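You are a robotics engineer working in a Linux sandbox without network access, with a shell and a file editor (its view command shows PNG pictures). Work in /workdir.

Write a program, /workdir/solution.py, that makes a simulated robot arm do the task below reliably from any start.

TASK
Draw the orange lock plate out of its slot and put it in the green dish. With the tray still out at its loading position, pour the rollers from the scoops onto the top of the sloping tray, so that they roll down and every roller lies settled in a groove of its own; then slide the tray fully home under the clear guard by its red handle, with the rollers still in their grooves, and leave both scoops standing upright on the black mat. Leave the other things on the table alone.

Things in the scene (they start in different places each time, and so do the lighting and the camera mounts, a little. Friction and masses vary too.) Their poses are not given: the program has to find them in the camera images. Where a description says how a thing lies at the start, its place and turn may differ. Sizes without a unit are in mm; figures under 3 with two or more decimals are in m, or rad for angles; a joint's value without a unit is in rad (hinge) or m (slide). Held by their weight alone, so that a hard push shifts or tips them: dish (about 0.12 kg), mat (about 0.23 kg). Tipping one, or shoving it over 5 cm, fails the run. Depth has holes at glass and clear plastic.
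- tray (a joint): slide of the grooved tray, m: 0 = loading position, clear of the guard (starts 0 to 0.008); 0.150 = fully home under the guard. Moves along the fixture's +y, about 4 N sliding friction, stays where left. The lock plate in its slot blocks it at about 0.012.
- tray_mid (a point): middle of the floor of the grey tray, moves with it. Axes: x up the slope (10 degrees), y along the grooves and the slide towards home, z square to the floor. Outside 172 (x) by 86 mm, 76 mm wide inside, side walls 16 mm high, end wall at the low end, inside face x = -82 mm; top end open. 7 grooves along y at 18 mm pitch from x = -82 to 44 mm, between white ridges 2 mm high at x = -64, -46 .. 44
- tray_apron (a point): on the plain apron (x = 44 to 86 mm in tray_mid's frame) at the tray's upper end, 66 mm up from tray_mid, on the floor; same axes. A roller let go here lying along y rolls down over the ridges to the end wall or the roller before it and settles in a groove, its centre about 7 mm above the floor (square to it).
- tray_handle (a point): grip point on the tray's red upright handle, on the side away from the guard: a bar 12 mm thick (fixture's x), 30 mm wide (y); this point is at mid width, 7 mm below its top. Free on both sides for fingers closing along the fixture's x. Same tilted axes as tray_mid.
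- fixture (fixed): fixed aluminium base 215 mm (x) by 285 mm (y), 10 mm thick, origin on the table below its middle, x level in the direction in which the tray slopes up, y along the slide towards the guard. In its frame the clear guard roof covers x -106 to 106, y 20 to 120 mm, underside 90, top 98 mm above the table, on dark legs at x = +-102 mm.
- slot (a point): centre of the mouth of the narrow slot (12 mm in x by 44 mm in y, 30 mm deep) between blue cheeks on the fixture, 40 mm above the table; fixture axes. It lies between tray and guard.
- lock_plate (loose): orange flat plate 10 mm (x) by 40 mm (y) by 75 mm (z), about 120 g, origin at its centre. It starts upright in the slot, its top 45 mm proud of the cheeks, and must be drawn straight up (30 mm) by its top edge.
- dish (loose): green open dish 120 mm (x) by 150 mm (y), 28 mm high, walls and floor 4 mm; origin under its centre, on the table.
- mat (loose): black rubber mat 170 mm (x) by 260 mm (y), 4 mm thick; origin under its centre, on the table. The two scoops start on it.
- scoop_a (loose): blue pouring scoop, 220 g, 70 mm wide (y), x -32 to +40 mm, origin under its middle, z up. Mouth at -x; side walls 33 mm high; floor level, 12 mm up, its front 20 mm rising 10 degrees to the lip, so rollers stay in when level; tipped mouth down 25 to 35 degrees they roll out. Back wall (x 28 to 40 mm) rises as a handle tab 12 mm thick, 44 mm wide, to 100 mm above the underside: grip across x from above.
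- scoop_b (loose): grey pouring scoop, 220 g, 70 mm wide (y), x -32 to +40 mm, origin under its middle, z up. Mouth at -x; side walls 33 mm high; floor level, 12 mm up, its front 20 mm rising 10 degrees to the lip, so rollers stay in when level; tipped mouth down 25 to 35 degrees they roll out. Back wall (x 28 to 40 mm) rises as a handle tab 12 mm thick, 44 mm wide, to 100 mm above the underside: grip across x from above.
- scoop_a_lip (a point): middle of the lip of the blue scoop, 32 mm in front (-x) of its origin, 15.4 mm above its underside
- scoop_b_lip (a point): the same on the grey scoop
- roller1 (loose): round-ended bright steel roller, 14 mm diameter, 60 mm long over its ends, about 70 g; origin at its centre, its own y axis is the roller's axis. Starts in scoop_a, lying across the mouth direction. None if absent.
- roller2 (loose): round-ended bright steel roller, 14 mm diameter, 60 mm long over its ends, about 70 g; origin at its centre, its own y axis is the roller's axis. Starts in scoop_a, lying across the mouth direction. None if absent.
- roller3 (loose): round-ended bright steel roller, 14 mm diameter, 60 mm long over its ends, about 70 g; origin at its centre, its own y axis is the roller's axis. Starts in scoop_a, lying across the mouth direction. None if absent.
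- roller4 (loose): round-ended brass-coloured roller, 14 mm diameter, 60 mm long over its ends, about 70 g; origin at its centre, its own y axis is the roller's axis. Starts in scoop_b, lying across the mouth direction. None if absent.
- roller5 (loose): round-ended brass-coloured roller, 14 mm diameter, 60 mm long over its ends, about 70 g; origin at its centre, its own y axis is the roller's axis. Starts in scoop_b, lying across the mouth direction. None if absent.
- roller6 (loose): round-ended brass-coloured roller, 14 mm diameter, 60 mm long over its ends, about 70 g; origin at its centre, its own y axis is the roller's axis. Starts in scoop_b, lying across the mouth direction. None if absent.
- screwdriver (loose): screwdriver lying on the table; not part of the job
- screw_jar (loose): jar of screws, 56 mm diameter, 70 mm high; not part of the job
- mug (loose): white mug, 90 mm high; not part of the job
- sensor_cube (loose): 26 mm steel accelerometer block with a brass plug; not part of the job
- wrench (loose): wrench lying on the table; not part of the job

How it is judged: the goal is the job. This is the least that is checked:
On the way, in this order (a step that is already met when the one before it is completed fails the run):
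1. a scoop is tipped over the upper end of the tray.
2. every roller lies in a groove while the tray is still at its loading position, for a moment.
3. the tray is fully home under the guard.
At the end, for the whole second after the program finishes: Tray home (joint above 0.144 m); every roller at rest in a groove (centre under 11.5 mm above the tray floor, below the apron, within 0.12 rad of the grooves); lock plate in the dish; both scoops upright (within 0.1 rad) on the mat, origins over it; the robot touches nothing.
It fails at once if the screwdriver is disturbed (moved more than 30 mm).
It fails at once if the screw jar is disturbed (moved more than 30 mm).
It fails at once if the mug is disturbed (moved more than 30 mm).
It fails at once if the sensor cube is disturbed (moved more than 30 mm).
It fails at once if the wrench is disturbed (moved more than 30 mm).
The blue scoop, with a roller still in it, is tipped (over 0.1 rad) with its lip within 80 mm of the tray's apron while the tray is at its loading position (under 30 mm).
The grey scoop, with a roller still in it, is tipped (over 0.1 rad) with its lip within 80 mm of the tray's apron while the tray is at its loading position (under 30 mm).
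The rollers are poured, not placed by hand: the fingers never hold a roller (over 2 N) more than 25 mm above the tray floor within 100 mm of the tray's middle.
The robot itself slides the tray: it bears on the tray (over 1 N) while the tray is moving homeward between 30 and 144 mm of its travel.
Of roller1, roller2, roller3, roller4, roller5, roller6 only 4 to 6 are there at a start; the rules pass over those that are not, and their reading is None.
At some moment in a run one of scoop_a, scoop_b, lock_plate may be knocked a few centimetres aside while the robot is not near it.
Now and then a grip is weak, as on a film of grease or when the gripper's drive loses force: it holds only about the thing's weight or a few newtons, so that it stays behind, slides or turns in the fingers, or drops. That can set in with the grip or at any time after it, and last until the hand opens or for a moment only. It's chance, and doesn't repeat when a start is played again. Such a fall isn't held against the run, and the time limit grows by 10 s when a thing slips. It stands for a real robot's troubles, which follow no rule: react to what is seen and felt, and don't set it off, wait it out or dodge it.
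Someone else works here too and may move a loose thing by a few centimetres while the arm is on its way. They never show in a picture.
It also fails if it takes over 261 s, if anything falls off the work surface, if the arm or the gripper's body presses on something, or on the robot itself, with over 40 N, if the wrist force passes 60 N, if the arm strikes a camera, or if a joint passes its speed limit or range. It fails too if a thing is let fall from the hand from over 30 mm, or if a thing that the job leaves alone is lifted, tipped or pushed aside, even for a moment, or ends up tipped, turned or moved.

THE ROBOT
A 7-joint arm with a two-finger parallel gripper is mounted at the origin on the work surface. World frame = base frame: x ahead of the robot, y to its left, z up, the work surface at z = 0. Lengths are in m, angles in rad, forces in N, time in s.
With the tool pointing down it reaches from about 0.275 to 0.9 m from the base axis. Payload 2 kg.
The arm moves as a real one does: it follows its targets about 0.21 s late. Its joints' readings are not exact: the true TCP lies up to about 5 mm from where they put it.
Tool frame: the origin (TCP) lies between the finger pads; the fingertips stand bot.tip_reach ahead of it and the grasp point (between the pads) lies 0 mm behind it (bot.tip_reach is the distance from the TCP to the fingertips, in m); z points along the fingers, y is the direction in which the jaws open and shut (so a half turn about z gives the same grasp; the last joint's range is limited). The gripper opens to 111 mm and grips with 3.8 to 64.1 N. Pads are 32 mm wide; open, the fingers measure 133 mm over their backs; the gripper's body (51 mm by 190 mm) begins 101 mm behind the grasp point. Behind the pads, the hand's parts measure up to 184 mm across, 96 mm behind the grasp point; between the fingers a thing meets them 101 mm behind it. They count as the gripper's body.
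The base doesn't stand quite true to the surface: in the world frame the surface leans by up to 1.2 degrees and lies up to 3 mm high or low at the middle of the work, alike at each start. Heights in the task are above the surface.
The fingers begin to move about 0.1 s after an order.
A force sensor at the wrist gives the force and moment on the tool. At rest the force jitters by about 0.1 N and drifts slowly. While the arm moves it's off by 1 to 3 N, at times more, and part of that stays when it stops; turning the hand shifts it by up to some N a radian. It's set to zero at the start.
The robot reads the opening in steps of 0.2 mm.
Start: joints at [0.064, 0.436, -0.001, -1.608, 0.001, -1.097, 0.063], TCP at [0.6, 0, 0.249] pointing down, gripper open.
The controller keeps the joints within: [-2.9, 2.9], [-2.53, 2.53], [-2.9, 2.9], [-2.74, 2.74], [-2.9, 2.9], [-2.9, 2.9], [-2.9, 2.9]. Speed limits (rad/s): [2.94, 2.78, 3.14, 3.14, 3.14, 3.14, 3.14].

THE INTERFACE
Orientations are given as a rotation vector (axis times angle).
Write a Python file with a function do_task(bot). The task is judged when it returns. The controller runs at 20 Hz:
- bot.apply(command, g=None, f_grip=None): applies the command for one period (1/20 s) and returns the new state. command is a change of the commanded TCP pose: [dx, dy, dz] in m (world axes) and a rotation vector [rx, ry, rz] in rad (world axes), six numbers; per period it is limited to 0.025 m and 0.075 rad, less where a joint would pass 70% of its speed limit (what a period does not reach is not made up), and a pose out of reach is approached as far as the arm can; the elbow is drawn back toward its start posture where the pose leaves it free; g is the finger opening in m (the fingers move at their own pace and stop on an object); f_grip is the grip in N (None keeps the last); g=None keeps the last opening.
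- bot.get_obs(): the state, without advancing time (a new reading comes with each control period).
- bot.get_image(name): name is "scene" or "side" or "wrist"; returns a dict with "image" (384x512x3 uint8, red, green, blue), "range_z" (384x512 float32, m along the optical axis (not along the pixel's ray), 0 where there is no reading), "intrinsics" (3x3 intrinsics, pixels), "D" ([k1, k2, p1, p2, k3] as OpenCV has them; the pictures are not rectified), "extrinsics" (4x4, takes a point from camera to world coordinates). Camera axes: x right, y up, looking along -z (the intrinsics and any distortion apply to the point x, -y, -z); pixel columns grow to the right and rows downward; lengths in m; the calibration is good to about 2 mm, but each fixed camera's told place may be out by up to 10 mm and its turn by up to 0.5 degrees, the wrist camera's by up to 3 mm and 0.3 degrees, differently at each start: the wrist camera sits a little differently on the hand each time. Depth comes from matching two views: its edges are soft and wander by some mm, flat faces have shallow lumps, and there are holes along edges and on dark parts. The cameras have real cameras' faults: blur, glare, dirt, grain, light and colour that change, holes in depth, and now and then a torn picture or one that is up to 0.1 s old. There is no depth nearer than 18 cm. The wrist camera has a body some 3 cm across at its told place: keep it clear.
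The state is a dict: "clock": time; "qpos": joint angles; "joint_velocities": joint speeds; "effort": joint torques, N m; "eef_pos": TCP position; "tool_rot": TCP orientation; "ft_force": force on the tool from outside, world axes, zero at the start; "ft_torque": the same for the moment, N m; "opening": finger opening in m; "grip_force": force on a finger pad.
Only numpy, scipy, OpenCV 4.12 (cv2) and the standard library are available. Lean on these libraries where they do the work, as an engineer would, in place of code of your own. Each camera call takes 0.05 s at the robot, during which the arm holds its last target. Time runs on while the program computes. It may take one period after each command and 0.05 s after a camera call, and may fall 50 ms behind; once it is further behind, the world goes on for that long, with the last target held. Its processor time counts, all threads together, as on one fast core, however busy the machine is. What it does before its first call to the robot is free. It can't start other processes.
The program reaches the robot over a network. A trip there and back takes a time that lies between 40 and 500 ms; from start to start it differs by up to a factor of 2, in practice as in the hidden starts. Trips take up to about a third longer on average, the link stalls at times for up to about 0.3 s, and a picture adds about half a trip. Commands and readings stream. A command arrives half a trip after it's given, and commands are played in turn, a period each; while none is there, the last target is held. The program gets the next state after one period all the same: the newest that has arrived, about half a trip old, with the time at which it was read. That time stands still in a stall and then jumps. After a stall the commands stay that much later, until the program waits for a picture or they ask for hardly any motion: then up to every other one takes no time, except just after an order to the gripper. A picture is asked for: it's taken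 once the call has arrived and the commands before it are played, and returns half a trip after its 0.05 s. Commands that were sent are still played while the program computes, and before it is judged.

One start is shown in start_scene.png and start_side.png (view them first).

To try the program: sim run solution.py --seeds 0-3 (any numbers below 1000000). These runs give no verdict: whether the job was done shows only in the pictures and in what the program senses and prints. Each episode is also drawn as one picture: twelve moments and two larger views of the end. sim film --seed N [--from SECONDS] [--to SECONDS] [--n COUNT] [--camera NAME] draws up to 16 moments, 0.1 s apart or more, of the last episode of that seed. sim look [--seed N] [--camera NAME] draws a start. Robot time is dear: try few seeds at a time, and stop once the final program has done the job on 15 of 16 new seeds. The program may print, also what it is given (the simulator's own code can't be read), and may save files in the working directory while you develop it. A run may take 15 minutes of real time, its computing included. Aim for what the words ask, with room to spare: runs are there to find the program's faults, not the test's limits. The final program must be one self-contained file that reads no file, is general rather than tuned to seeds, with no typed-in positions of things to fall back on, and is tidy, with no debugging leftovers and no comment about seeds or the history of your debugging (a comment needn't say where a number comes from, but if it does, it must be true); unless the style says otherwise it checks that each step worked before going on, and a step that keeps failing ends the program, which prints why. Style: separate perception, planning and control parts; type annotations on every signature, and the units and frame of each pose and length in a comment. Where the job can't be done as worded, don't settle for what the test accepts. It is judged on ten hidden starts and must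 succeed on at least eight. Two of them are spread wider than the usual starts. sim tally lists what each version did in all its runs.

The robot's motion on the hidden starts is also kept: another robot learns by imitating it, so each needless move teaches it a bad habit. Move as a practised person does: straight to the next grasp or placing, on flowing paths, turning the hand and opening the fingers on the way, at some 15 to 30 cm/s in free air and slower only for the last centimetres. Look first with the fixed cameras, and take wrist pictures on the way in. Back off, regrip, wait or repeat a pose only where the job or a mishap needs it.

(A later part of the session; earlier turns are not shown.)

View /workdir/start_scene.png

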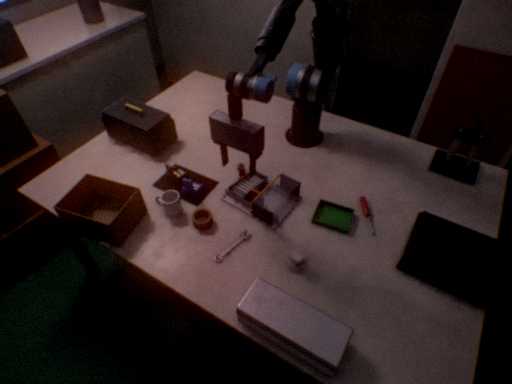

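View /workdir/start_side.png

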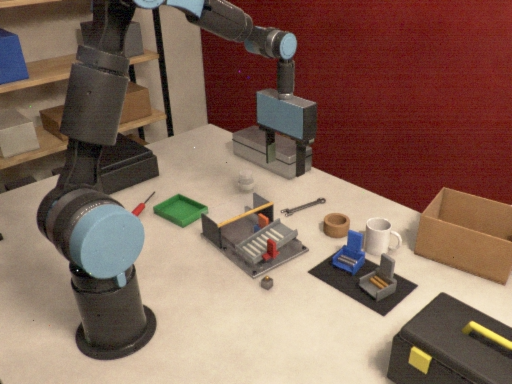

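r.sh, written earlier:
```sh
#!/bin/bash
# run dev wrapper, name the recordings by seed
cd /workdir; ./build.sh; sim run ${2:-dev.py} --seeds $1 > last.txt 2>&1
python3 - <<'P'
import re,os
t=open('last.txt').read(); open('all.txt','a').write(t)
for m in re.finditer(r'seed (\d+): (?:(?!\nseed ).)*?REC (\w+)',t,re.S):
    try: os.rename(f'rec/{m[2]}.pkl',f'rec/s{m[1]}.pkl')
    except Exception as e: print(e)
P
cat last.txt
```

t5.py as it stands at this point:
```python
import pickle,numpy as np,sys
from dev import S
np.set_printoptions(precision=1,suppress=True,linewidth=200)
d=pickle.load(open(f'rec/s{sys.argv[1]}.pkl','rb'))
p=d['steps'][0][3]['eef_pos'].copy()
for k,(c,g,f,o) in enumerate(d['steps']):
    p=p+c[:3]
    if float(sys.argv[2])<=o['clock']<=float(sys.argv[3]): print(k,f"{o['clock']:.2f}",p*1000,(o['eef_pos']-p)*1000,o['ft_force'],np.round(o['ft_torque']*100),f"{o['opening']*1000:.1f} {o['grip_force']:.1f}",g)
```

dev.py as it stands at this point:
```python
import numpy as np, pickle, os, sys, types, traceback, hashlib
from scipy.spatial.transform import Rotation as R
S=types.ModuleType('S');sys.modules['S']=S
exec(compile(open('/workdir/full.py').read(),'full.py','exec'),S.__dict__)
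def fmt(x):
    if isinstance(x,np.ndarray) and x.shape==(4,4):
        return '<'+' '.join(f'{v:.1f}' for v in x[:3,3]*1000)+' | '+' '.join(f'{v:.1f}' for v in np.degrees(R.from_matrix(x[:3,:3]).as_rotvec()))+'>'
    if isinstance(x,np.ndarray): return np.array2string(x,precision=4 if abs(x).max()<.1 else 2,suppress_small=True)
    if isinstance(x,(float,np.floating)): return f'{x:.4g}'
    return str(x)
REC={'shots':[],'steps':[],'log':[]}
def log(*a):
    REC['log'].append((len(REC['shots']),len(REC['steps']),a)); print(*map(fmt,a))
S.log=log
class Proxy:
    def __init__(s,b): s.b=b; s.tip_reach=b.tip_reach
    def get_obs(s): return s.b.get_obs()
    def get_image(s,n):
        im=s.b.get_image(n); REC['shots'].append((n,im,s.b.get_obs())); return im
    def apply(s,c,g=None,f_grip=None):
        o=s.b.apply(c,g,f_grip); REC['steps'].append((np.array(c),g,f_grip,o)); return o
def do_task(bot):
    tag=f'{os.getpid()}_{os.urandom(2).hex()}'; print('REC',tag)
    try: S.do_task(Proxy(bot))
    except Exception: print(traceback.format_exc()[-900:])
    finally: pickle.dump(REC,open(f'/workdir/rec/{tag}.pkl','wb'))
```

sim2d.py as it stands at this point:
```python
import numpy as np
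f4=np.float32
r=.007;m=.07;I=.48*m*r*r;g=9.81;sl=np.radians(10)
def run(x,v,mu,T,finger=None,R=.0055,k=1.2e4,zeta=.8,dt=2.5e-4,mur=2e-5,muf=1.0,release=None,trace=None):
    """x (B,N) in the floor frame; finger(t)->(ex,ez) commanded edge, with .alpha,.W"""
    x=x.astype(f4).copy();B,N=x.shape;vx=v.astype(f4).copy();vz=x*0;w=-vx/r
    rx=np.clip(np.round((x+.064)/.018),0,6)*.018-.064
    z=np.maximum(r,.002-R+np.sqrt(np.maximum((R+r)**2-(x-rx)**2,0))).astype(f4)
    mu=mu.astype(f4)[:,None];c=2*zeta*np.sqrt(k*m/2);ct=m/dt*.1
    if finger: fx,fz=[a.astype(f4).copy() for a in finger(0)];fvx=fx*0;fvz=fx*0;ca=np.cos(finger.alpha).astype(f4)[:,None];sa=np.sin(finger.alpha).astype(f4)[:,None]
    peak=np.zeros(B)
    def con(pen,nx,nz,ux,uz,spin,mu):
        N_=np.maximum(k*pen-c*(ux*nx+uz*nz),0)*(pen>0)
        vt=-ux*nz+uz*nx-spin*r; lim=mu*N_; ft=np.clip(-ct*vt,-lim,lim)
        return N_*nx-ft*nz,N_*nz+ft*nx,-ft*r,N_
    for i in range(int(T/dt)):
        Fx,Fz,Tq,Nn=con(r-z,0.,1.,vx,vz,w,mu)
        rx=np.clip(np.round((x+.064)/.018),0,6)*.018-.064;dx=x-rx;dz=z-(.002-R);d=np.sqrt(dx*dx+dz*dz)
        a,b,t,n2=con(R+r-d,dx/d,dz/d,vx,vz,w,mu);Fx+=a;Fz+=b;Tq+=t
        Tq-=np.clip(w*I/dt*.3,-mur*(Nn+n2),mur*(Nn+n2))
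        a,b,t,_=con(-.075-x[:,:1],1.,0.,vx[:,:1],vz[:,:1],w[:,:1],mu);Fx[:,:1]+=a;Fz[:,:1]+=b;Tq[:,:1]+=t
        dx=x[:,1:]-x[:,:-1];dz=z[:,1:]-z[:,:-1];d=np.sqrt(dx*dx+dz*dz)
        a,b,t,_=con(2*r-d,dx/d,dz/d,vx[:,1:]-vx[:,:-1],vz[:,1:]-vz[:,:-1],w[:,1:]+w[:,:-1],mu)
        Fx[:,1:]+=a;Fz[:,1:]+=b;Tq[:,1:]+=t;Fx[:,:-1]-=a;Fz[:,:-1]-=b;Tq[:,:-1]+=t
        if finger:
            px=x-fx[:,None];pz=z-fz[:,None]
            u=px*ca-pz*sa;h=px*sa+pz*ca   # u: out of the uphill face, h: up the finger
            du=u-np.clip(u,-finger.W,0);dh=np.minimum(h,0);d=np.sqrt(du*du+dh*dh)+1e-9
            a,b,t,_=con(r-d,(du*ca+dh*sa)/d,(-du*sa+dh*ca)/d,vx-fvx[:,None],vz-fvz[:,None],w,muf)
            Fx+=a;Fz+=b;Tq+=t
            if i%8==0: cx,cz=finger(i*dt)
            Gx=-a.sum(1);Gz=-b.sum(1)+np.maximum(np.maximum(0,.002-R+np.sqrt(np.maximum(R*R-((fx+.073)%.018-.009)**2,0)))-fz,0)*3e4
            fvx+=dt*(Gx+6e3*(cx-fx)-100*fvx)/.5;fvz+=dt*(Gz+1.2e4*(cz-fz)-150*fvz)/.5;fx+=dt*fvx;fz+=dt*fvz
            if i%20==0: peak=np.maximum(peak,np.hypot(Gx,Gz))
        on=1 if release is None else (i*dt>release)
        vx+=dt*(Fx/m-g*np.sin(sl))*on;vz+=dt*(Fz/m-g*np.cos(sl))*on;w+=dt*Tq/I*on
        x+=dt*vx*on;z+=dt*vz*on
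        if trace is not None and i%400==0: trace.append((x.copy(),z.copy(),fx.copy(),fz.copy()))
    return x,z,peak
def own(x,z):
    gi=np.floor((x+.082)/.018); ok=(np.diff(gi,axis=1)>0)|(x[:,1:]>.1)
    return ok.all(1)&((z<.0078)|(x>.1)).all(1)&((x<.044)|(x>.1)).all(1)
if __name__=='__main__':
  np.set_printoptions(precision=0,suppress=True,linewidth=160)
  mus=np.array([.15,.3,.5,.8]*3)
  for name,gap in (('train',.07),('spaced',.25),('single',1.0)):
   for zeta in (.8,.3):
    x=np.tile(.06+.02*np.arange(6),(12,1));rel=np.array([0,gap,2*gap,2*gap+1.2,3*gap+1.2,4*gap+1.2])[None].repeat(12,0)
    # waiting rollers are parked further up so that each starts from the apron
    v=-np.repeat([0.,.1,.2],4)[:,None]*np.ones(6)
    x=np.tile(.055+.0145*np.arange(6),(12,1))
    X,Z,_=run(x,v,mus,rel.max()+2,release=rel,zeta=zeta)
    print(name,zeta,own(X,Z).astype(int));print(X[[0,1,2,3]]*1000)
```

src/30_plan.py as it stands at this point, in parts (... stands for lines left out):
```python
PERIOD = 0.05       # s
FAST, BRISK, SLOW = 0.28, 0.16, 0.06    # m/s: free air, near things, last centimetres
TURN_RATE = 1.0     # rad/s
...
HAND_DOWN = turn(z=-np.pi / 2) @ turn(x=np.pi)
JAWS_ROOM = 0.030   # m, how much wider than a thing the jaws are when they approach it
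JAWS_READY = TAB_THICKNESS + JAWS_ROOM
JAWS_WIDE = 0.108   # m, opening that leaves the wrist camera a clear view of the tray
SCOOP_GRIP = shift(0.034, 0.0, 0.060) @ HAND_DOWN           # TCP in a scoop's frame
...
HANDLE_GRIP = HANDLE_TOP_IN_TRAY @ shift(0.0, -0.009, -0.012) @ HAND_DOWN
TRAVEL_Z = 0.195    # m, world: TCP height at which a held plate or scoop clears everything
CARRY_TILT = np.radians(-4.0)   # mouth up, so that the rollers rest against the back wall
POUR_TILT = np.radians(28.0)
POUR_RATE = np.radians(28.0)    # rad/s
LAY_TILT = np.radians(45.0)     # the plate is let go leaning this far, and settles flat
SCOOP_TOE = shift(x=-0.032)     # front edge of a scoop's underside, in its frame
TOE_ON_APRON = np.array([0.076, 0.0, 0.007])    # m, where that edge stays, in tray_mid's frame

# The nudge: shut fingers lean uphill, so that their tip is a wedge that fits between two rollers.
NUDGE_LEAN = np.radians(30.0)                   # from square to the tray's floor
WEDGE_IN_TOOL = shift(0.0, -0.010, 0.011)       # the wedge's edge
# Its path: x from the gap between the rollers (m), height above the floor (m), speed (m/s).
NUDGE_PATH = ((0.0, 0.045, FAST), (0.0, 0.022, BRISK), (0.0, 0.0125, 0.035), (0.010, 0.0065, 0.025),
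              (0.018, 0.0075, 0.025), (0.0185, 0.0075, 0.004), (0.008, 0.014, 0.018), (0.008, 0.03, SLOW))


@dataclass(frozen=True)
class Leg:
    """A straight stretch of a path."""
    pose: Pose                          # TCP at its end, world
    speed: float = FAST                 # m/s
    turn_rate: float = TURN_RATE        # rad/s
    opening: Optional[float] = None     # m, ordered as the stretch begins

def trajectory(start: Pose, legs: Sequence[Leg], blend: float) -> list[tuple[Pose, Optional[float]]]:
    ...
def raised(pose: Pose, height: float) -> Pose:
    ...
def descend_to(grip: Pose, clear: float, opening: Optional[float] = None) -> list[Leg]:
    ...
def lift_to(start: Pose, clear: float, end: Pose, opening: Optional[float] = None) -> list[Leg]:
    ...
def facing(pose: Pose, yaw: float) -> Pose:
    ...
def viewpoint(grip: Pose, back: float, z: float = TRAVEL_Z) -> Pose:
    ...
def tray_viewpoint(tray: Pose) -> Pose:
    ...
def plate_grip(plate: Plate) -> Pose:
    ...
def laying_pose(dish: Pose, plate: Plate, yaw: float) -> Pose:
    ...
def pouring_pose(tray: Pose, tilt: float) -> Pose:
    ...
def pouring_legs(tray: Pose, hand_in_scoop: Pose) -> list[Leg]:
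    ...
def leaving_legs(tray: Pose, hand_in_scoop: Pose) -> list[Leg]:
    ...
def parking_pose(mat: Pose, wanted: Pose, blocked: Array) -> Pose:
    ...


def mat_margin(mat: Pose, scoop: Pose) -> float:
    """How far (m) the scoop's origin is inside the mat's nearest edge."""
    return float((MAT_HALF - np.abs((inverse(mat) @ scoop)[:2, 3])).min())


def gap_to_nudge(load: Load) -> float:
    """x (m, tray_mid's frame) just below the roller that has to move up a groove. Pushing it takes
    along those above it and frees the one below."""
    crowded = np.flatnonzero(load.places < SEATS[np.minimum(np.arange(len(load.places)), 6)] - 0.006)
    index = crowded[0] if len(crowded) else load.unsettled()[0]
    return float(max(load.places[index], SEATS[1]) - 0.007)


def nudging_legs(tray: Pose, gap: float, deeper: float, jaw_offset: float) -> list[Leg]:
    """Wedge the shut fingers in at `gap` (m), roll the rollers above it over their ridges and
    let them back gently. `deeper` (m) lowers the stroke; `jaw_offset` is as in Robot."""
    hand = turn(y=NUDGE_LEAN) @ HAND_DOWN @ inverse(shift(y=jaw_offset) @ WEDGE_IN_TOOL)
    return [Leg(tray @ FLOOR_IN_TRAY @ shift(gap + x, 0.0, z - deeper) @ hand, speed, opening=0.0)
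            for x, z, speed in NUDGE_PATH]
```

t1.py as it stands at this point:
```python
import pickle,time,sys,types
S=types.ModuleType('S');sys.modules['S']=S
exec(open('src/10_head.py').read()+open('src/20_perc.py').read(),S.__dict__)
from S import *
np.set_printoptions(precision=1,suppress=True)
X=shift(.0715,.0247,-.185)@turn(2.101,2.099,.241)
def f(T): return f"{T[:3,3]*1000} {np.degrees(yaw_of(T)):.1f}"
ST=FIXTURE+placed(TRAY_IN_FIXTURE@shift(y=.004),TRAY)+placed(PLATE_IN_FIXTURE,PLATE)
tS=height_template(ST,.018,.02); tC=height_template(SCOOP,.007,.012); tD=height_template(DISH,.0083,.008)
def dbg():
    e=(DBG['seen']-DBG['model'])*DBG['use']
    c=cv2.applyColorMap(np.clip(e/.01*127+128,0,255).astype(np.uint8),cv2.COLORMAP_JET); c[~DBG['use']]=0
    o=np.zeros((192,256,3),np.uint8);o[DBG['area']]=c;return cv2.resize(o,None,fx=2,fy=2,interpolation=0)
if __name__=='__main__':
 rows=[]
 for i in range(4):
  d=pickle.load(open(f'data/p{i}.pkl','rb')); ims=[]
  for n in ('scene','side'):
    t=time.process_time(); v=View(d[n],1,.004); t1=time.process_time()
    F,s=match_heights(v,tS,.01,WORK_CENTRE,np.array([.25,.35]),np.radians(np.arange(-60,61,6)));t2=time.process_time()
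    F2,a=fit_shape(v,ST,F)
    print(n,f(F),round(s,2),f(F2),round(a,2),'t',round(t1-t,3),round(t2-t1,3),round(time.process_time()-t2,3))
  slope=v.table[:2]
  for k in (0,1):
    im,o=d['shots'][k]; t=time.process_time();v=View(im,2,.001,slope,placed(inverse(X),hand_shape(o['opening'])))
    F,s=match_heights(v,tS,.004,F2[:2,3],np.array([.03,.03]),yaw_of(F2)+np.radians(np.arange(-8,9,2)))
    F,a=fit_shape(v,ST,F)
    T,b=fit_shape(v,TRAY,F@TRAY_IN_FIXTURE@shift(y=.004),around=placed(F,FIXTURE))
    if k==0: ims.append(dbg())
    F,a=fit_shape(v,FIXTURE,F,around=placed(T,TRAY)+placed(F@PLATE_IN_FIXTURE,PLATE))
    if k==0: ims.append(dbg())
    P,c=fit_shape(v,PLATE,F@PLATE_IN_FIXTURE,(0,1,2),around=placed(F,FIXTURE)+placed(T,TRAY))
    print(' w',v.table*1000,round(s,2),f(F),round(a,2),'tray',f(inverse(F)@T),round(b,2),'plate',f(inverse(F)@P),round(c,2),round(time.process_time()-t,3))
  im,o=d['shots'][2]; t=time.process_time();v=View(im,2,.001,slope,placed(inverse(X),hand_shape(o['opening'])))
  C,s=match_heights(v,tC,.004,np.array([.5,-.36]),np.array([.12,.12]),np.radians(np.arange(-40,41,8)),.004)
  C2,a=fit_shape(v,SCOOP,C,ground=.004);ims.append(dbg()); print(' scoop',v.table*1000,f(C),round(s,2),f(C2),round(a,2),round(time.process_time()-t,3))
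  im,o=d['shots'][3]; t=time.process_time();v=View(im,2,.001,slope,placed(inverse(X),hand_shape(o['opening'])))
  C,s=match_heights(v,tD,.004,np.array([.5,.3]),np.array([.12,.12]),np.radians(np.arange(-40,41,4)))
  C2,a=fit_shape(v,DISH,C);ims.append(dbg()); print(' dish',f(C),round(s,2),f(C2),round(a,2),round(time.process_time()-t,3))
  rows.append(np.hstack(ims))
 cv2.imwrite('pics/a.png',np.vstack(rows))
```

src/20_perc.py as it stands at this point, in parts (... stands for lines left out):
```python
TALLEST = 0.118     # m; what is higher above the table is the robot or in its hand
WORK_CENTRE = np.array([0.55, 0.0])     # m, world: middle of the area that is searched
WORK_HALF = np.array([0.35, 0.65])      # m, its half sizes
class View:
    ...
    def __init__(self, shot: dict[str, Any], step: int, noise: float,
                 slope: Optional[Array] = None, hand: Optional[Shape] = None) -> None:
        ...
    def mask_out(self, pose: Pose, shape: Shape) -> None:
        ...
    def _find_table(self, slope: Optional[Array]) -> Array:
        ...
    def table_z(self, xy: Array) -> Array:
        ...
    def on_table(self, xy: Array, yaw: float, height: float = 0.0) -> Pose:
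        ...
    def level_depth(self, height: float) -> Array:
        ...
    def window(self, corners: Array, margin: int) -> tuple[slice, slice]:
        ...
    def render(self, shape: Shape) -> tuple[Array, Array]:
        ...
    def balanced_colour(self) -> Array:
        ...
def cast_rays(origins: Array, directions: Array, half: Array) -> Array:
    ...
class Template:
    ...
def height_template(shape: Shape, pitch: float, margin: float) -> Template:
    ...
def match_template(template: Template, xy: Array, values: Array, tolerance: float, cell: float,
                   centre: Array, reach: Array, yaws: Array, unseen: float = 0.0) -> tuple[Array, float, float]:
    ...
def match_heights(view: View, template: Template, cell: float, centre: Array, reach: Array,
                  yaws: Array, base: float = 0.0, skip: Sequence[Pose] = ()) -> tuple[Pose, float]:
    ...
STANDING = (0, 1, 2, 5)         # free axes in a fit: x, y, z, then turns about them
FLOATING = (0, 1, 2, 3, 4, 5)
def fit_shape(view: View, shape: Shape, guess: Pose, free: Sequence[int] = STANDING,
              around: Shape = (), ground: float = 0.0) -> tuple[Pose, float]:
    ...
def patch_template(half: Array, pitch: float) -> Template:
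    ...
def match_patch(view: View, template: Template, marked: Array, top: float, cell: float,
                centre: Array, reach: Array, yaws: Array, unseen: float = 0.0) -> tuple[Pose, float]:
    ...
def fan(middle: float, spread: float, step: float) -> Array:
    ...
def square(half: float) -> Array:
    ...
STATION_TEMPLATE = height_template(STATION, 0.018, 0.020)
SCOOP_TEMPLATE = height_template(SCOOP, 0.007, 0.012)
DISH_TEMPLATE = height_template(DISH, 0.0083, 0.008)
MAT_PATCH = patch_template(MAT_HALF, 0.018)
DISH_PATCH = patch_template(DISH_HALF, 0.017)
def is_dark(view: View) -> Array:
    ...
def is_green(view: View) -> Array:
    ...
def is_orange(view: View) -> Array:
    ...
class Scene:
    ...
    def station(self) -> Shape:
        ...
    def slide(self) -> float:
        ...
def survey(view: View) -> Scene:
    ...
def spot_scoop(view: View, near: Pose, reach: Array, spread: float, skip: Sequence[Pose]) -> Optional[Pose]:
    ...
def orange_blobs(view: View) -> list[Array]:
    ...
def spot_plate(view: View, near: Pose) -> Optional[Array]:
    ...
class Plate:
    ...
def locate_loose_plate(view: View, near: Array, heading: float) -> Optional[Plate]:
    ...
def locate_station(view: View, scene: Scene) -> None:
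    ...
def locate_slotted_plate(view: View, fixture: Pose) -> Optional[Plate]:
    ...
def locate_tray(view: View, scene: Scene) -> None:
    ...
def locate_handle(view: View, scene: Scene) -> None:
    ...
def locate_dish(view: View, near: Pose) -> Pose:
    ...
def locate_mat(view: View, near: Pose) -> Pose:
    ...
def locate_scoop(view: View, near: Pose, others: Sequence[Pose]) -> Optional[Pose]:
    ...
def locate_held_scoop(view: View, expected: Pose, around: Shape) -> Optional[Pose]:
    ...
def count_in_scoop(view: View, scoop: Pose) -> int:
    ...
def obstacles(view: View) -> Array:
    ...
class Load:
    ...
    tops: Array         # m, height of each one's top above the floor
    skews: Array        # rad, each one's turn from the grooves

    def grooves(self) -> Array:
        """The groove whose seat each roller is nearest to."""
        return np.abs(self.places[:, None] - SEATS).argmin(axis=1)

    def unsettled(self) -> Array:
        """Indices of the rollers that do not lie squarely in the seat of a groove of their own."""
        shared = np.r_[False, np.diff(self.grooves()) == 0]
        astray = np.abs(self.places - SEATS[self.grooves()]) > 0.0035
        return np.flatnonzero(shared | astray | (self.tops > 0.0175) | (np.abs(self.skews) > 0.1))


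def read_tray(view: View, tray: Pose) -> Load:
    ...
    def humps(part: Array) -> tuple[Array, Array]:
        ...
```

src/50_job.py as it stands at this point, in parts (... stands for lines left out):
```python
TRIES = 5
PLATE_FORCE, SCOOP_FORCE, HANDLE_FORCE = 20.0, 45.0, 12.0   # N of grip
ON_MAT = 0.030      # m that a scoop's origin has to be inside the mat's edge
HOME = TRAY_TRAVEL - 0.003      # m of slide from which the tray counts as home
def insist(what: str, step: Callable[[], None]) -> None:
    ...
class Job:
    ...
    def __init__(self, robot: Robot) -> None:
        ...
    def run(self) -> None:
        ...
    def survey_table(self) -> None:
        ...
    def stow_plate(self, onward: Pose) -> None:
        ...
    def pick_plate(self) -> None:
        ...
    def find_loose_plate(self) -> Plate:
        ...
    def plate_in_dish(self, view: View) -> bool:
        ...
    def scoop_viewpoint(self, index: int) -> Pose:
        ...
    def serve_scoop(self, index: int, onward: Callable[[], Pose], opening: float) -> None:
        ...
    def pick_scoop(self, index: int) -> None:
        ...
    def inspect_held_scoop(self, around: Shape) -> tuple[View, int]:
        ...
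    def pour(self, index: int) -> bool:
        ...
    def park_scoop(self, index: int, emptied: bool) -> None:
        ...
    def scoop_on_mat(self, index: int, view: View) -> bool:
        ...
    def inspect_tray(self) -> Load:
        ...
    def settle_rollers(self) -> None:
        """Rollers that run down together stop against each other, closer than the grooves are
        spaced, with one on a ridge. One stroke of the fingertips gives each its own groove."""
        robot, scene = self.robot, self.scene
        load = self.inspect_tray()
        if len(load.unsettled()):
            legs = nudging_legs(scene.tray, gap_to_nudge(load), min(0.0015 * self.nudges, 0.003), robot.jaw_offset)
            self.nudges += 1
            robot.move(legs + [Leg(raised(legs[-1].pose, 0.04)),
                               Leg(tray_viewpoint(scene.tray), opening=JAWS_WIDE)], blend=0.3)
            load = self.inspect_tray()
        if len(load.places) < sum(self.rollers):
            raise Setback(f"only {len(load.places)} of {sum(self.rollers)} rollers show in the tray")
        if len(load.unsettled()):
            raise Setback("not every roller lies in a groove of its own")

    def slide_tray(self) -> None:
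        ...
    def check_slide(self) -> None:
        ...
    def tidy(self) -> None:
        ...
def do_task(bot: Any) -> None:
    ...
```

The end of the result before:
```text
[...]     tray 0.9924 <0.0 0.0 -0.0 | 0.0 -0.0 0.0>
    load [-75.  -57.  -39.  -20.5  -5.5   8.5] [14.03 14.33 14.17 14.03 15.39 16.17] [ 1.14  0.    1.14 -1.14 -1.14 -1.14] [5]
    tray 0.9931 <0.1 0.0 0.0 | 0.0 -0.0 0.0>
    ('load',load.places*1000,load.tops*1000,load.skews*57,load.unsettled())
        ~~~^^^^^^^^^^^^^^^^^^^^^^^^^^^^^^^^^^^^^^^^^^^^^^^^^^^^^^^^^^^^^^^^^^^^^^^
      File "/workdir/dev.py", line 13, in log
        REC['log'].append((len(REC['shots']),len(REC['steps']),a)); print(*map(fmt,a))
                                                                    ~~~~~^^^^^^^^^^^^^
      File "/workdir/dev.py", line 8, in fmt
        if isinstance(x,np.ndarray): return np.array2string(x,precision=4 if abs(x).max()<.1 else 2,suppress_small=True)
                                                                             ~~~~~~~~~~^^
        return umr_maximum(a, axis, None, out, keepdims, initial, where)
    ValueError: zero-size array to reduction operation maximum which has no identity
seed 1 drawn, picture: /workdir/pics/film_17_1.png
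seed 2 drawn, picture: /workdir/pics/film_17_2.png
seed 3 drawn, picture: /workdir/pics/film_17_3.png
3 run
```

```bash
cd /workdir; sed -i 's/abs(x).max()<.1/abs(x).max(initial=0)<.1/' dev.py; cat > nud.py <<'E'
from dev import *
from S import *
import sys
np.set_printoptions(precision=1,suppress=True)
d=pickle.load(open(f'rec/s{sys.argv[1]}.pkl','rb'))
st=[l for l in d['log'] if l[2][0]=='station'][-1][2]; T=st[4]@st[5]
for l in d['log']:
    if l[2][0]=='tray':T=T@l[2][2]
jo=[l[2][1][1,3] for l in d['log'] if l[2][0]=='grip'][-1]
for k,(c,g,f,o) in enumerate(d['steps']):
    P=inverse(T@FLOOR_IN_TRAY)@shift(*o['eef_pos'])@turn(*o['tool_rot'])@shift(y=jo)@WEDGE_IN_TOOL
    if P[2,3]<.016 and abs(P[1,3])<.01 and o['opening']<.005 and k%2: print(f"{o['clock']:.2f}",P[[0,2],3]*1000,o['ft_force'])
E
python3 nud.py 2; sim film --seed 2 --from 41.6 --to 43.3 --camera wrist --n 12
```

```text
43.35 [-51.6  15.5] [-1.6 -0.7  0. ]
43.47 [-50.5  13.1] [-2.   0.   9.2]
43.56 [-47.4  11.6] [-0.5 -1.5  8.5]
43.67 [-44.7   9.8] [-0.4 -1.3  5.8]
43.76 [-43.5   8.9] [-2.5 -0.9  6.9]
43.80 [-43.3   8.8] [-3.2 -0.   6.8]
43.80 [-43.3   8.8] [-3.2 -0.   6.8]
44.07 [-40.7   9. ] [-8.6  0.8  4.3]
44.17 [-40.5   9.2] [-9.3  1.1  4.7]
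44.24 [-40.3   9.4] [-9.8  1.2  5.4]
44.36 [-40.2   9.5] [-9.4  0.8  5.2]
44.47 [-40.1   9.6] [-7.1  0.6  3.3]
44.57 [-39.8  10. ] [-5.1 -0.8  1.6]
44.67 [-39.4  10.5] [-2.1 -0.3 -0.3]
44.74 [-39.9  11.4] [-2.1 -0.1  0.2]
44.87 [-42.2  13.1] [-2.2 -0.1  0.2]
44.96 [-43.4  14.7] [-1.9 -1.1 -0.4]
47.84 [ 3.9 14.5] [-1.8 -0.7  0.7]
47.94 [ 5.9 12.2] [ 1.4  0.  11.5]
48.04 [ 9.  10.4] [-0.1 -1.1  6.7]
48.13 [10.6  8.9] [-0.7 -0.6 10.4]
48.23 [11.2  8.6] [-3.4  0.2 11.9]
48.34 [12.8  8.5] [-6.5  0.9 11.2]
48.44 [12.9  8.6] [-9.   1.4  8.2]
48.52 [13.1  8.7] [-11.1   1.5   7.2]
48.64 [13.5  9. ] [-12.5   2.1   7.8]
48.74 [13.6  9.2] [-12.4   1.9   7.7]
48.84 [13.6  9.2] [-10.    1.6   5.9]
48.93 [13.8  9.4] [-8.   1.5  4.3]
49.03 [14.2  9.8] [-5.4  0.6  2.7]
49.13 [14.6 10.2] [-3.1  0.4  0.7]
49.23 [14.3 10.8] [-1.8 -0.6 -0.1]
49.33 [12.6 12.2] [-1.8 -0.4 -0.3]
49.44 [11.4 15.1] [-1.  -0.9 -0.9]
picture: /workdir/pics/part_2_2.png
```

```bash
cd /workdir; python3 - <<'E'
s=open('sim2d.py').read()
s=s.replace("R=.0055","R=.007")
s=s.replace("def con(pen,nx,nz,ux,uz,spin,mu):","ST={}\n    def con(key,pen,nx,nz,ux,uz,spin,mu):")
s=s.replace("ft=np.clip(-ct*vt,-lim,lim)","st=np.clip(ST.get(key,0)-k*.6*dt*vt,-lim,lim); ST[key]=st; ft=np.clip(st-.5*ct*vt,-lim,lim)")
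for i,k in enumerate(("con(r-z","con(R+r","con(-.075","con(2*r","con(r-d")): s=s.replace(k,f"con({i},"+k[4:])
s=s.replace("6e3*(cx-fx)-100*fvx","finger.kx*(cx-fx)-70*fvx").replace("1.2e4*(cz-fz)-150*fvz","finger.kz*(cz-fz)-100*fvz")
s=s.replace("np.clip(u,-finger.W,0)","np.clip(u,-.02,0)")
open('sim2d.py','w').write(s)
E
cat > s5.py <<'E'
from sim2d import *
from multiprocessing import Pool
np.set_printoptions(precision=2,suppress=True,linewidth=200)
class Fin:
    kx=2000;kz=5000
    def __init__(s,pts,ex,ez,alpha):
        pts=np.array(pts,float);ts=np.r_[0,np.cumsum(np.linalg.norm(np.diff(pts[:,:2],axis=0),axis=1)/pts[1:,2])];s.T=ts[-1]
        s.t=np.arange(0,ts[-1]+2,.002);h=np.hanning(230);h/=h.sum()
        s.p=[np.convolve(np.pad(np.interp(s.t,ts,pts[:,i]/1000),(229,0),'edge'),h,'valid').astype(f4) for i in (0,1)]
        s.ex,s.ez,s.alpha=ex.astype(f4),ez.astype(f4),alpha+ex*0
    def __call__(s,t): i=int(t/.002); return s.p[0][i]+s.ex-.054,s.p[1][i]+s.ez
EX=np.array([-2,0,2]);EZ=np.array([-3,-1.5,0,1.5,3]);MU=np.array([.2,.35,.5]);NN=np.array([4,5,6])
def ev(a):
    al,pts=a
    ez,ex,mu,n=[q.ravel() for q in np.meshgrid(EZ/1000,EX/1000,MU,NN,indexing='ij')]
    x=np.tile([-.075,-.0611,-.0471,-.0332,-.0192,-.003],(len(n),1));x[n<6,5]=14.;x[n<5,4]=13.
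    F=Fin(pts,ex,ez,np.radians(al));X,Z,pk=run(x,x*0,mu,F.T+1.0,F,muf=1.2,dt=3e-4)
    ok=own(X,Z).reshape(5,3,3,3);pk=pk.reshape(5,-1)
    return f"{a} T{F.T:.1f}\n  all {ok.mean():.2f} ez {ok.mean((1,2,3))} ex {ok.mean((0,2,3))} mu {ok.mean((0,1,3))} n {ok.mean((0,1,2))} peak {pk.max(1).round()} maxz {Z.max()*1000:.0f} {X[68]*1000}"
if __name__=='__main__':
  C=[(30,[(0,25,0),(0,22,160),(0,12.5,35),(10,6.5,25),(18,7.5,25),(18.5,7.5,4),(8,14,18),(8,30,60)])]
  for al in (10,15,20,30):
    for end in ((20,8),(21,11),(23,12)):
      C.append((al,[(-1,22,0),(-1,12,35),(5,9,25),(13,6,25),(*end,22),(9,14,18),(8,22,60)]))
  for s in Pool(4).map(ev,C): print(s)
E
time OMP_NUM_THREADS=1 python3 s5.py
```

```text
(30, [(0, 25, 0), (0, 22, 160), (0, 12.5, 35), (10, 6.5, 25), (18, 7.5, 25), (18.5, 7.5, 4), (8, 14, 18), (8, 30, 60)]) T2.2
  all 0.70 ez [0.78 0.81 0.78 0.67 0.44] ex [0.73 0.69 0.67] mu [0.89 0.67 0.53] n [0.98 0.78 0.33] peak [20. 20. 24. 19. 16.] maxz 9 [-75.01 -56.76 -38.76 -20.76  -5.02   8.94]
(10, [(-1, 22, 0), (-1, 12, 35), (5, 9, 25), (13, 6, 25), (20, 8, 22), (9, 14, 18), (8, 22, 60)]) T2.1
  all 0.74 ez [0.85 0.81 0.78 0.67 0.59] ex [0.71 0.78 0.73] mu [0.96 0.71 0.56] n [1.   0.84 0.38] peak [29. 24. 24. 19. 15.] maxz 9 [-75.01 -56.76 -38.76 -20.76  -5.38   8.59]
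(10, [(-1, 22, 0), (-1, 12, 35), (5, 9, 25), (13, 6, 25), (21, 11, 22), (9, 14, 18), (8, 22, 60)]) T2.1
  all 0.79 ez [0.93 0.93 0.81 0.7  0.59] ex [0.69 0.89 0.8 ] mu [0.93 0.78 0.67] n [1.   0.87 0.51] peak [28. 22. 24. 19. 15.] maxz 9 [-75.01 -56.76 -38.76 -20.76  -2.76  15.24]
(10, [(-1, 22, 0), (-1, 12, 35), (5, 9, 25), (13, 6, 25), (23, 12, 22), (9, 14, 18), (8, 22, 60)]) T2.3
  all 0.85 ez [0.96 0.93 0.89 0.85 0.63] ex [0.89 0.89 0.78] mu [0.98 0.84 0.73] n [0.93 0.91 0.71] peak [28. 22. 24. 19. 15.] maxz 9 [-75.01 -56.76 -38.76 -20.76  -2.76  15.24]
(15, [(-1, 22, 0), (-1, 12, 35), (5, 9, 25), (13, 6, 25), (20, 8, 22), (9, 14, 18), (8, 22, 60)]) T2.1
  all 0.77 ez [0.89 0.85 0.78 0.7  0.63] ex [0.78 0.8  0.73] mu [0.98 0.76 0.58] n [1.   0.87 0.44] peak [23. 20. 24. 19. 16.] maxz 9 [-75.01 -56.76 -38.76 -20.76  -5.23   8.74]
(15, [(-1, 22, 0), (-1, 12, 35), (5, 9, 25), (13, 6, 25), (21, 11, 22), (9, 14, 18), (8, 22, 60)]) T2.1
  all 0.84 ez [0.96 0.93 0.89 0.78 0.67] ex [0.8  0.93 0.8 ] mu [1.   0.8  0.73] n [1.   0.89 0.64] peak [23. 20. 24. 19. 16.] maxz 9 [-75.01 -56.76 -38.76 -20.76  -2.76  15.24]
(15, [(-1, 22, 0), (-1, 12, 35), (5, 9, 25), (13, 6, 25), (23, 12, 22), (9, 14, 18), (8, 22, 60)]) T2.3
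  all 0.88 ez [0.96 0.93 0.93 0.89 0.7 ] ex [0.96 0.93 0.76] mu [0.98 0.84 0.82] n [0.91 0.93 0.8 ] peak [23. 20. 24. 19. 16.] maxz 9 [-75.01 -56.76 -38.76 -20.76  -2.76  15.24]
(20, [(-1, 22, 0), (-1, 12, 35), (5, 9, 25), (13, 6, 25), (20, 8, 22), (9, 14, 18), (8, 22, 60)]) T2.1
  all 0.81 ez [0.89 0.89 0.81 0.81 0.63] ex [0.8  0.84 0.78] mu [0.98 0.87 0.58] n [1.   0.89 0.53] peak [21. 17. 24. 19. 16.] maxz 9 [-75.01 -56.76 -38.76 -20.76  -2.76  15.24]
(20, [(-1, 22, 0), (-1, 12, 35), (5, 9, 25), (13, 6, 25), (21, 11, 22), (9, 14, 18), (8, 22, 60)]) T2.1
  all 0.88 ez [0.96 0.96 0.93 0.89 0.67] ex [0.87 0.93 0.84] mu [1.   0.91 0.73] n [1.   0.91 0.73] peak [21. 17. 24. 19. 16.] maxz 9 [-75.01 -56.76 -38.76 -20.76  -2.76  15.24]
(20, [(-1, 22, 0), (-1, 12, 35), (5, 9, 25), (13, 6, 25), (23, 12, 22), (9, 14, 18), (8, 22, 60)]) T2.3
  all 0.89 ez [0.96 0.93 0.93 0.93 0.7 ] ex [0.98 0.93 0.76] mu [0.98 0.87 0.82] n [0.91 0.91 0.84] peak [21. 17. 24. 19. 16.] maxz 12 [-75.01 -56.76 -38.76 -20.76  -2.76  15.24]
(30, [(-1, 22, 0), (-1, 12, 35), (5, 9, 25), (13, 6, 25), (20, 8, 22), (9, 14, 18), (8, 22, 60)]) T2.1
  all 0.78 ez [0.78 0.85 0.85 0.81 0.59] ex [0.73 0.82 0.78] mu [0.96 0.8  0.58] n [0.98 0.89 0.47] peak [20. 19. 17. 19. 16.] maxz 9 [-75.01 -56.76 -38.76 -20.76  -2.76  15.24]
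(30, [(-1, 22, 0), (-1, 12, 35), (5, 9, 25), (13, 6, 25), (21, 11, 22), (9, 14, 18), (8, 22, 60)]) T2.1
  all 0.87 ez [0.89 0.96 1.   0.89 0.63] ex [0.87 0.91 0.84] mu [0.98 0.91 0.73] n [0.98 0.89 0.76] peak [18. 16. 13. 19. 16.] maxz 9 [-75.01 -56.76 -38.76 -20.76  -2.76  15.24]
(30, [(-1, 22, 0), (-1, 12, 35), (5, 9, 25), (13, 6, 25), (23, 12, 22), (9, 14, 18), (8, 22, 60)]) T2.3
  all 0.87 ez [0.93 0.96 0.96 0.81 0.67] ex [0.89 0.93 0.78] mu [0.96 0.82 0.82] n [0.93 0.82 0.84] peak [18. 16. 14. 19. 16.] maxz 9 [-75.01 -56.76 -38.76 -20.76  -2.76  15.24]

real	0m29.686s
user	1m37.261s
sys	0m0.238s
```

```bash
cd /workdir; cat > s6.py <<'E'
from s5 import *
def pts(p,less=0):
    al,x0,z0,x1,z1,x2,z2,x3,z3,x4,z4=p
    return [(x0,20,0),(x0,z0,35),(x1,z1,28),(x2-less*.5,z2,28),(x3-less,z3-less*.4,25),(x4,z4,22),(x4,24,60)]
class Multi:
    kx=2000;kz=5000
    def __init__(s,P,ex,ez,less):
        fs=[Fin(pts(p,less),ex*0,ez*0,0) for p in P];s.T=max(f.T for f in fs);L=int((s.T+1.2)/.002)
        s.p=[np.stack([np.pad(f.p[i],(0,L),'edge')[:L] for f in fs],1) for i in (0,1)]
        s.n=len(ex);s.ex=np.tile(ex,len(P)).astype(f4);s.ez=np.tile(ez,len(P)).astype(f4);s.alpha=np.repeat(np.radians([p[0] for p in P]),s.n)
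    def __call__(s,t): i=int(t/.002); return np.repeat(s.p[0][i],s.n)+s.ex-.054,np.repeat(s.p[1][i],s.n)+s.ez
def evp(a):
    P,N,less=a
    ez,ex,mu=[q.ravel() for q in np.meshgrid(EZ/1000,EX/1000,MU,indexing='ij')]
    x=np.tile([-.075,-.0611,-.0471,-.0332,-.0192,-.003][:N],(len(ez)*len(P),1))
    F=Multi(P,ex,ez,less);X,Z,pk=run(x,x*0,np.tile(mu,len(P)),F.T+.9,F,muf=1.2,dt=3e-4)
    ok=own(X,Z).reshape(len(P),-1);pk=pk.reshape(len(P),-1);bad=(Z.max(1)>.011).reshape(len(P),-1)
    return np.c_[ok.mean(1),pk.mean(1),pk.max(1),bad.mean(1)]
if __name__=='__main__':
  mu=np.array([24,-1.5,12,5,8.5,13,6,22,11.5,9,14.]);sd=np.array([6,1.5,1.5,2,1.5,2,1.2,1.5,1.5,2,1.5]);rng=np.random.default_rng(0);pool=Pool(4)
  for it in range(9):
    P=mu+sd*rng.standard_normal((64,11));P[0]=mu;P[:,6]=np.maximum(P[:,6],5.5);P[:,4]=np.maximum(P[:,4],6)
    r=np.vstack(pool.map(evp,[(q,6,0) for q in np.split(P,4)]));J=r[:,0]-.006*r[:,1]-.002*r[:,2]-2*r[:,3]
    e=np.argsort(-J)[:10];mu=P[e].mean(0);sd=.4*sd+.6*P[e].std(0)+.05;print(it,r[0],r[e[0]],mu,flush=True)
  for N in (3,4,5,6): print(N,np.vstack(pool.map(evp,[([mu],N,l) for l in (0,2,4,6)])).ravel())
E
time OMP_NUM_THREADS=1 python3 s6.py
```

```text
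0 [ 0.87 10.95 19.68  0.  ] [ 0.89 11.59 21.62  0.  ] [25.02 -1.79 12.32  3.01  8.32 13.59  5.94 22.65 11.4   8.84 14.06]
1 [ 0.91 11.36 20.54  0.  ] [ 1.   12.96 23.48  0.  ] [25.9  -2.31 11.46  2.61  7.72 13.5   5.79 22.88 11.13  9.46 13.94]
2 [ 0.98 11.93 21.99  0.  ] [ 0.98 11.93 21.99  0.  ] [25.42 -2.09 11.48  1.72  6.88 13.49  5.71 23.19 11.09  9.92 13.9 ]
3 [ 0.98 13.58 24.48  0.  ] [ 1.   12.66 22.38  0.  ] [24.67 -2.29 10.76  1.9   7.2  13.3   5.61 22.8  11.01  9.95 13.87]
4 [ 1.   13.29 23.89  0.  ] [ 1.   12.19 22.42  0.  ] [25.87 -2.3  10.55  2.04  7.4  13.36  5.65 22.75 11.11 10.08 14.4 ]
5 [ 1.   12.67 23.16  0.  ] [ 1.   12.67 23.16  0.  ] [26.01 -2.26 10.41  1.67  7.61 13.55  5.56 22.73 11.14  8.54 14.69]
6 [ 1.   12.57 22.96  0.  ] [ 1.   12.57 22.96  0.  ] [25.86 -2.24  9.98  1.64  7.71 13.82  5.59 22.88 11.22  9.22 14.6 ]
7 [ 0.98 12.53 22.77  0.  ] [ 1.   12.46 22.35  0.  ] [25.3  -2.13 10.3   1.79  7.65 13.65  5.58 22.57 11.06  8.09 14.55]
8 [ 1.   12.56 22.93  0.  ] [ 1.   12.38 21.98  0.  ] [25.25 -1.97 10.12  1.55  7.5  13.86  5.6  22.51 11.17  9.34 14.29]
3 [ 1.   12.29 21.87  0.    1.   12.15 21.91  0.    1.   12.09 21.96  0.    1.   12.1  22.02  0.  ]
4 [ 0.98 12.2  22.07  0.    0.98 12.01 22.14  0.    1.   11.89 22.23  0.    1.   11.88 22.34  0.  ]
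5 [ 1.   12.84 23.25  0.    1.   12.73 23.34  0.    1.   12.72 23.45  0.    1.   12.82 23.58  0.  ]
6 [ 1.   12.87 23.4   0.    0.78 12.86 23.5   0.    0.49 12.89 23.63  0.    0.24 12.99 23.77  0.  ]

real	2m45.920s
user	10m14.211s
sys	0m0.297s
```

```bash
cd /workdir; python3 - <<'E'
s=open('src/30_plan.py').read()
a=s.index("NUDGE_LEAN"); b=s.index("@dataclass(frozen=True)\nclass Leg")
s=s[:a]+'''NUDGE_LEAN = np.radians(25.0)                   # from square to the tray's floor
WEDGE_IN_TOOL = shift(0.0, -0.010, 0.011)       # the wedge's edge


'''+s[b:]
a=s.index("def gap_to_nudge")
s=s[:a]+'''def nudging_legs(tray: Pose, load: Load, deeper: float, jaw_offset: float) -> list[Leg]:
    """Wedge the shut fingers in below the roller that is furthest from a seat, push it uphill until
    those above it have rolled over their ridges, and let it back gently into its groove.
    `deeper` (m) lowers the stroke; `jaw_offset` is as in Robot."""
    index = int(load.astray().argmax())
    if not SEATS[0] + 0.005 < load.places[index] < RIDGES[-2] + 0.003 or load.tops.max() > 0.02:
        raise Setback("the rollers lie heaped or out of the grooves, where a nudge will not help")
    gap = load.places[index] - 0.007
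    spare = 0.002 * max(3 - (len(load.places) - 1 - index), 0)    # a shorter row needs less push
    # x from the gap (m), height above the floor (m), speed (m/s). The push ends rising, which
    # rolls the roller up the ridge; a level push would jam it there.
    path = ((-0.002, 0.050, FAST), (-0.002, 0.026, BRISK), (-0.002, 0.011, 0.035), (0.002, 0.008, 0.028),
            (0.0136 - spare / 2, 0.0058, 0.028), (0.023 - spare, 0.011 - 0.4 * spare, 0.022),
            (0.009, 0.0145, 0.022), (0.009, 0.028, SLOW))
    hand = turn(y=NUDGE_LEAN) @ HAND_DOWN @ inverse(shift(y=jaw_offset) @ WEDGE_IN_TOOL)
    return [Leg(tray @ FLOOR_IN_TRAY @ shift(gap + x, 0.0, z - deeper) @ hand, speed, opening=0.0)
            for x, z, speed in path]
'''
open('src/30_plan.py','w').write(s)
s=open('src/20_perc.py').read()
s=s.replace('''    def unsettled(self)''','''    def astray(self) -> Array:
        """How far (m) each roller is from that seat."""
        return np.abs(self.places - SEATS[self.grooves()])

    def unsettled(self)''').replace("""        astray = np.abs(self.places - SEATS[self.grooves()]) > 0.0035
        return np.flatnonzero(shared | astray | (self.tops > 0.0175) | (np.abs(self.skews) > 0.1))""",
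"""        return np.flatnonzero(shared | (self.astray() > 0.0035) | (self.tops > 0.0175) | (np.abs(self.skews) > 0.12))""")
open('src/20_perc.py','w').write(s)
s=open('src/50_job.py').read()
s=s.replace("nudging_legs(scene.tray, gap_to_nudge(load), min(0.0015 * self.nudges, 0.003), robot.jaw_offset)","nudging_legs(scene.tray, load, min(0.001 * self.nudges, 0.002), robot.jaw_offset)")
s=s.replace("opening=JAWS_WIDE)], blend=0.3)","opening=JAWS_WIDE)], blend=0.3, force_limit=38.0)")
open('src/50_job.py','w').write(s)
E
cat > brief.sh <<'E'
grep -vE "^    (look|mat |in scoop| spot scoop|slotted|survey|grasp|tray |held 0.9|scoop 0.[5-7]|station|REC|park|grip|dish 0| spot plate)|printed:|drawn" last.txt | sed 's/(forces smoothed over 0.04 s; joint_speed as a share of its limit)//'
E
./r.sh 2-7 >/dev/null; sh brief.sh
```

```text
seed 2: ran (45.12 s, 2.06 s of it while the program computed)
  peaks : {'wrist_N': 12.87, 'joint_speed': 0.57}; upsets: ['dish was moved 19 mm at 7.8 s']
    on mat 0.07049
    on mat 0.08307
    load [-64.5 -40.5 -26.  -12. ] [23.57 15.21 15.98 15.87] [-3.42  0.    0.   -1.14] [0 2 3]
    settle the rollers: the rollers lie heaped or out of the grooves, where a nudge will not help
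    load [-64.5 -40.  -25.5 -11.5] [23.57 14.87 16.02 15.62] [0.   1.14 1.14 0.  ] [0 2 3]
    settle the rollers: the rollers lie heaped or out of the grooves, where a nudge will not help
    load [-64.5 -40.5 -26.  -11.5] [23.68 14.95 15.87 15.82] [ 0.   -1.14  3.42  1.14] [0 2 3]
    settle the rollers: the rollers lie heaped or out of the grooves, where a nudge will not help
    load [-64.5 -40.  -26.  -12. ] [23.64 14.88 15.92 15.76] [-2.28  2.28  1.14  1.14] [0 2 3]
    settle the rollers: the rollers lie heaped or out of the grooves, where a nudge will not help
    load [-64.  -40.  -26.5 -11.5] [23.52 14.82 16.07 15.77] [-1.14  0.    1.14  1.14] [0 2 3]
    settle the rollers: the rollers lie heaped or out of the grooves, where a nudge will not help
    Stopped: could not settle the rollers in 5 tries: the rollers lie heaped or out of the grooves, where a nudge will not help
seed 3: ran (56.25 s, 2.53 s of it while the program computed)
  peaks : {'wrist_N': 24.69, 'joint_speed': 0.54}; upsets: ['dish was moved 25 mm at 4.5 s', 'lock_plate knocked at 28.8 s']
    on mat 0.06976
    on mat 0.04786
    load [-75.  -60.5 -46.5 -33.  -18.   -3. ] [14.04 15.85 16.16 14.98 14.06 14.25] [-4.56  1.14  2.28  4.56  0.    1.14] [2 3]
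    load [-75.  -57.  -39.5 -20.   -2.5  15. ] [14.02 14.36 14.21 14.03 13.67 14.12] [0.   3.42 2.28 0.   0.   1.14] []
    handle 164 <-0.8 0.2 0.0 | 0.0 -0.0 -0.0> 0.1501
    on mat 0.06613
    on mat 0.04628
    Done: plate in the dish, each roller in its own groove, tray home, scoops on the mat.
seed 4: ran (46.88 s, 2.1 s of it while the program computed)
  peaks : {'wrist_N': 12.65, 'joint_speed': 0.57}
    on mat 0.05092
    on mat 0.0573
    load [-75.  -61.  -47.5  51.5] [13.71 15.56 15.9  13.97] [ 1.14  0.   -1.14 -3.42] [1 2 3]
    settle the rollers: the rollers lie heaped or out of the grooves, where a nudge will not help
    load [-75.  -61.  -47.5  51.5] [13.78 15.74 15.93 14.18] [-1.14  0.   -1.14 -2.28] [1 2 3]
    settle the rollers: the rollers lie heaped or out of the grooves, where a nudge will not help
    load [-74.5 -60.5 -47.   51.5] [13.74 15.64 15.7  14.04] [ 0.    0.    0.   -1.14] [2 3]
    settle the rollers: the rollers lie heaped or out of the grooves, where a nudge will not help
    load [-74.5 -60.  -47.5  51.5] [13.75 15.52 15.96 14.19] [ 1.14  1.14 -2.28  0.  ] [2 3]
    settle the rollers: the rollers lie heaped or out of the grooves, where a nudge will not help
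    load [-75.  -61.  -47.5  52. ] [13.85 15.63 15.96 14.11] [ 0.   -3.42  0.   -4.56] [1 2 3]
    settle the rollers: the rollers lie heaped or out of the grooves, where a nudge will not help
    Stopped: could not settle the rollers in 5 tries: the rollers lie heaped or out of the grooves, where a nudge will not help
seed 5: ran (57.86 s, 2.3 s of it while the program computed)
  peaks : {'wrist_N': 58.55, 'joint_speed': 0.53}; upsets: ['lock_plate knocked at 48.4 s']
    on mat 0.06434
    on mat 0.07484
    load [-75. -60. -46. -32. -18.  -2.] [14.1  15.54 16.03 14.76 13.74 13.83] [-2.28  1.14  3.42  1.14  2.28 -1.14] [2 3]
    settle the rollers: the hand met something on its way
    load [-75.  -60.5 -46.5 -32.5 -19.   -2.5] [13.72 15.63 15.9  14.83 13.81 13.92] [ 0.    1.14  0.   -1.14  2.28  0.  ] [2 3]
    load [-74.5 -56.5 -38.  -20.5  -2.5  15.5] [13.62 13.91 13.89 13.85 13.88 13.89] [-2.28  1.14  1.14  1.14 -1.14 -3.42] []
    handle 145 <-0.9 0.6 0.0 | -0.0 -0.0 0.0> 0.1499
    on mat 0.06294
    on mat 0.07237
    Done: plate in the dish, each roller in its own groove, tray home, scoops on the mat.
seed 6: ran (53.02 s, 3.32 s of it while the program computed)
  peaks : {'wrist_N': 15.57, 'joint_speed': 0.64}; upsets: ['scoop_a knocked at 17.1 s']
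    on mat 0.06788
    on mat 0.06439
    load [-74.5 -61.  -46.5  51. ] [13.85 15.43 15.92 14.  ] [-3.42  1.14  0.   -2.28] [1 2 3]
    settle the rollers: the rollers lie heaped or out of the grooves, where a nudge will not help
    load [-75.  -61.  -46.5  50.5] [13.77 15.61 15.86 14.21] [ 0.    1.14 -2.28 -2.28] [1 2 3]
    settle the rollers: the rollers lie heaped or out of the grooves, where a nudge will not help
    load [-75.  -61.5 -46.5  51. ] [13.86 15.07 15.67 14.11] [ 0.    0.    1.14 -2.28] [1 2 3]
    settle the rollers: the rollers lie heaped or out of the grooves, where a nudge will not help
    load [-75.  -61.  -46.5  51. ] [13.78 15.44 15.78 14.02] [-4.56 -1.14  2.28 -3.42] [1 2 3]
    settle the rollers: the rollers lie heaped or out of the grooves, where a nudge will not help
    load [-75.  -61.5 -47.5  50.5] [13.95 15.38 15.89 14.02] [-1.14  0.    2.28 -3.42] [1 2 3]
    settle the rollers: the rollers lie heaped or out of the grooves, where a nudge will not help
    Stopped: could not settle the rollers in 5 tries: the rollers lie heaped or out of the grooves, where a nudge will not help
seed 7: ran (62.29 s, 2.43 s of it while the program computed)
  peaks : {'wrist_N': 19.85, 'joint_speed': 0.6}; upsets: ['scoop_b knocked at 26.1 s']
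    on mat 0.06305
    on mat 0.05735
    load [-74.  -61.  -46.5 -34.  -18.5] [13.82 15.79 15.94 14.94 14.22] [ 1.14  1.14 -1.14  1.14 -1.14] [1 2 3]
    load [-74.  -56.5 -38.5 -20.5  -2.5] [13.77 14.03 13.24 14.15 13.83] [-1.14 -1.14  0.   -2.28  2.28] []
    handle 145 <-0.9 -0.1 -0.0 | 0.0 -0.0 0.0> 0.1501
    on mat 0.06576
    on mat 0.05368
    Done: plate in the dish, each roller in its own groove, tray home, scoops on the mat.
6 run
```

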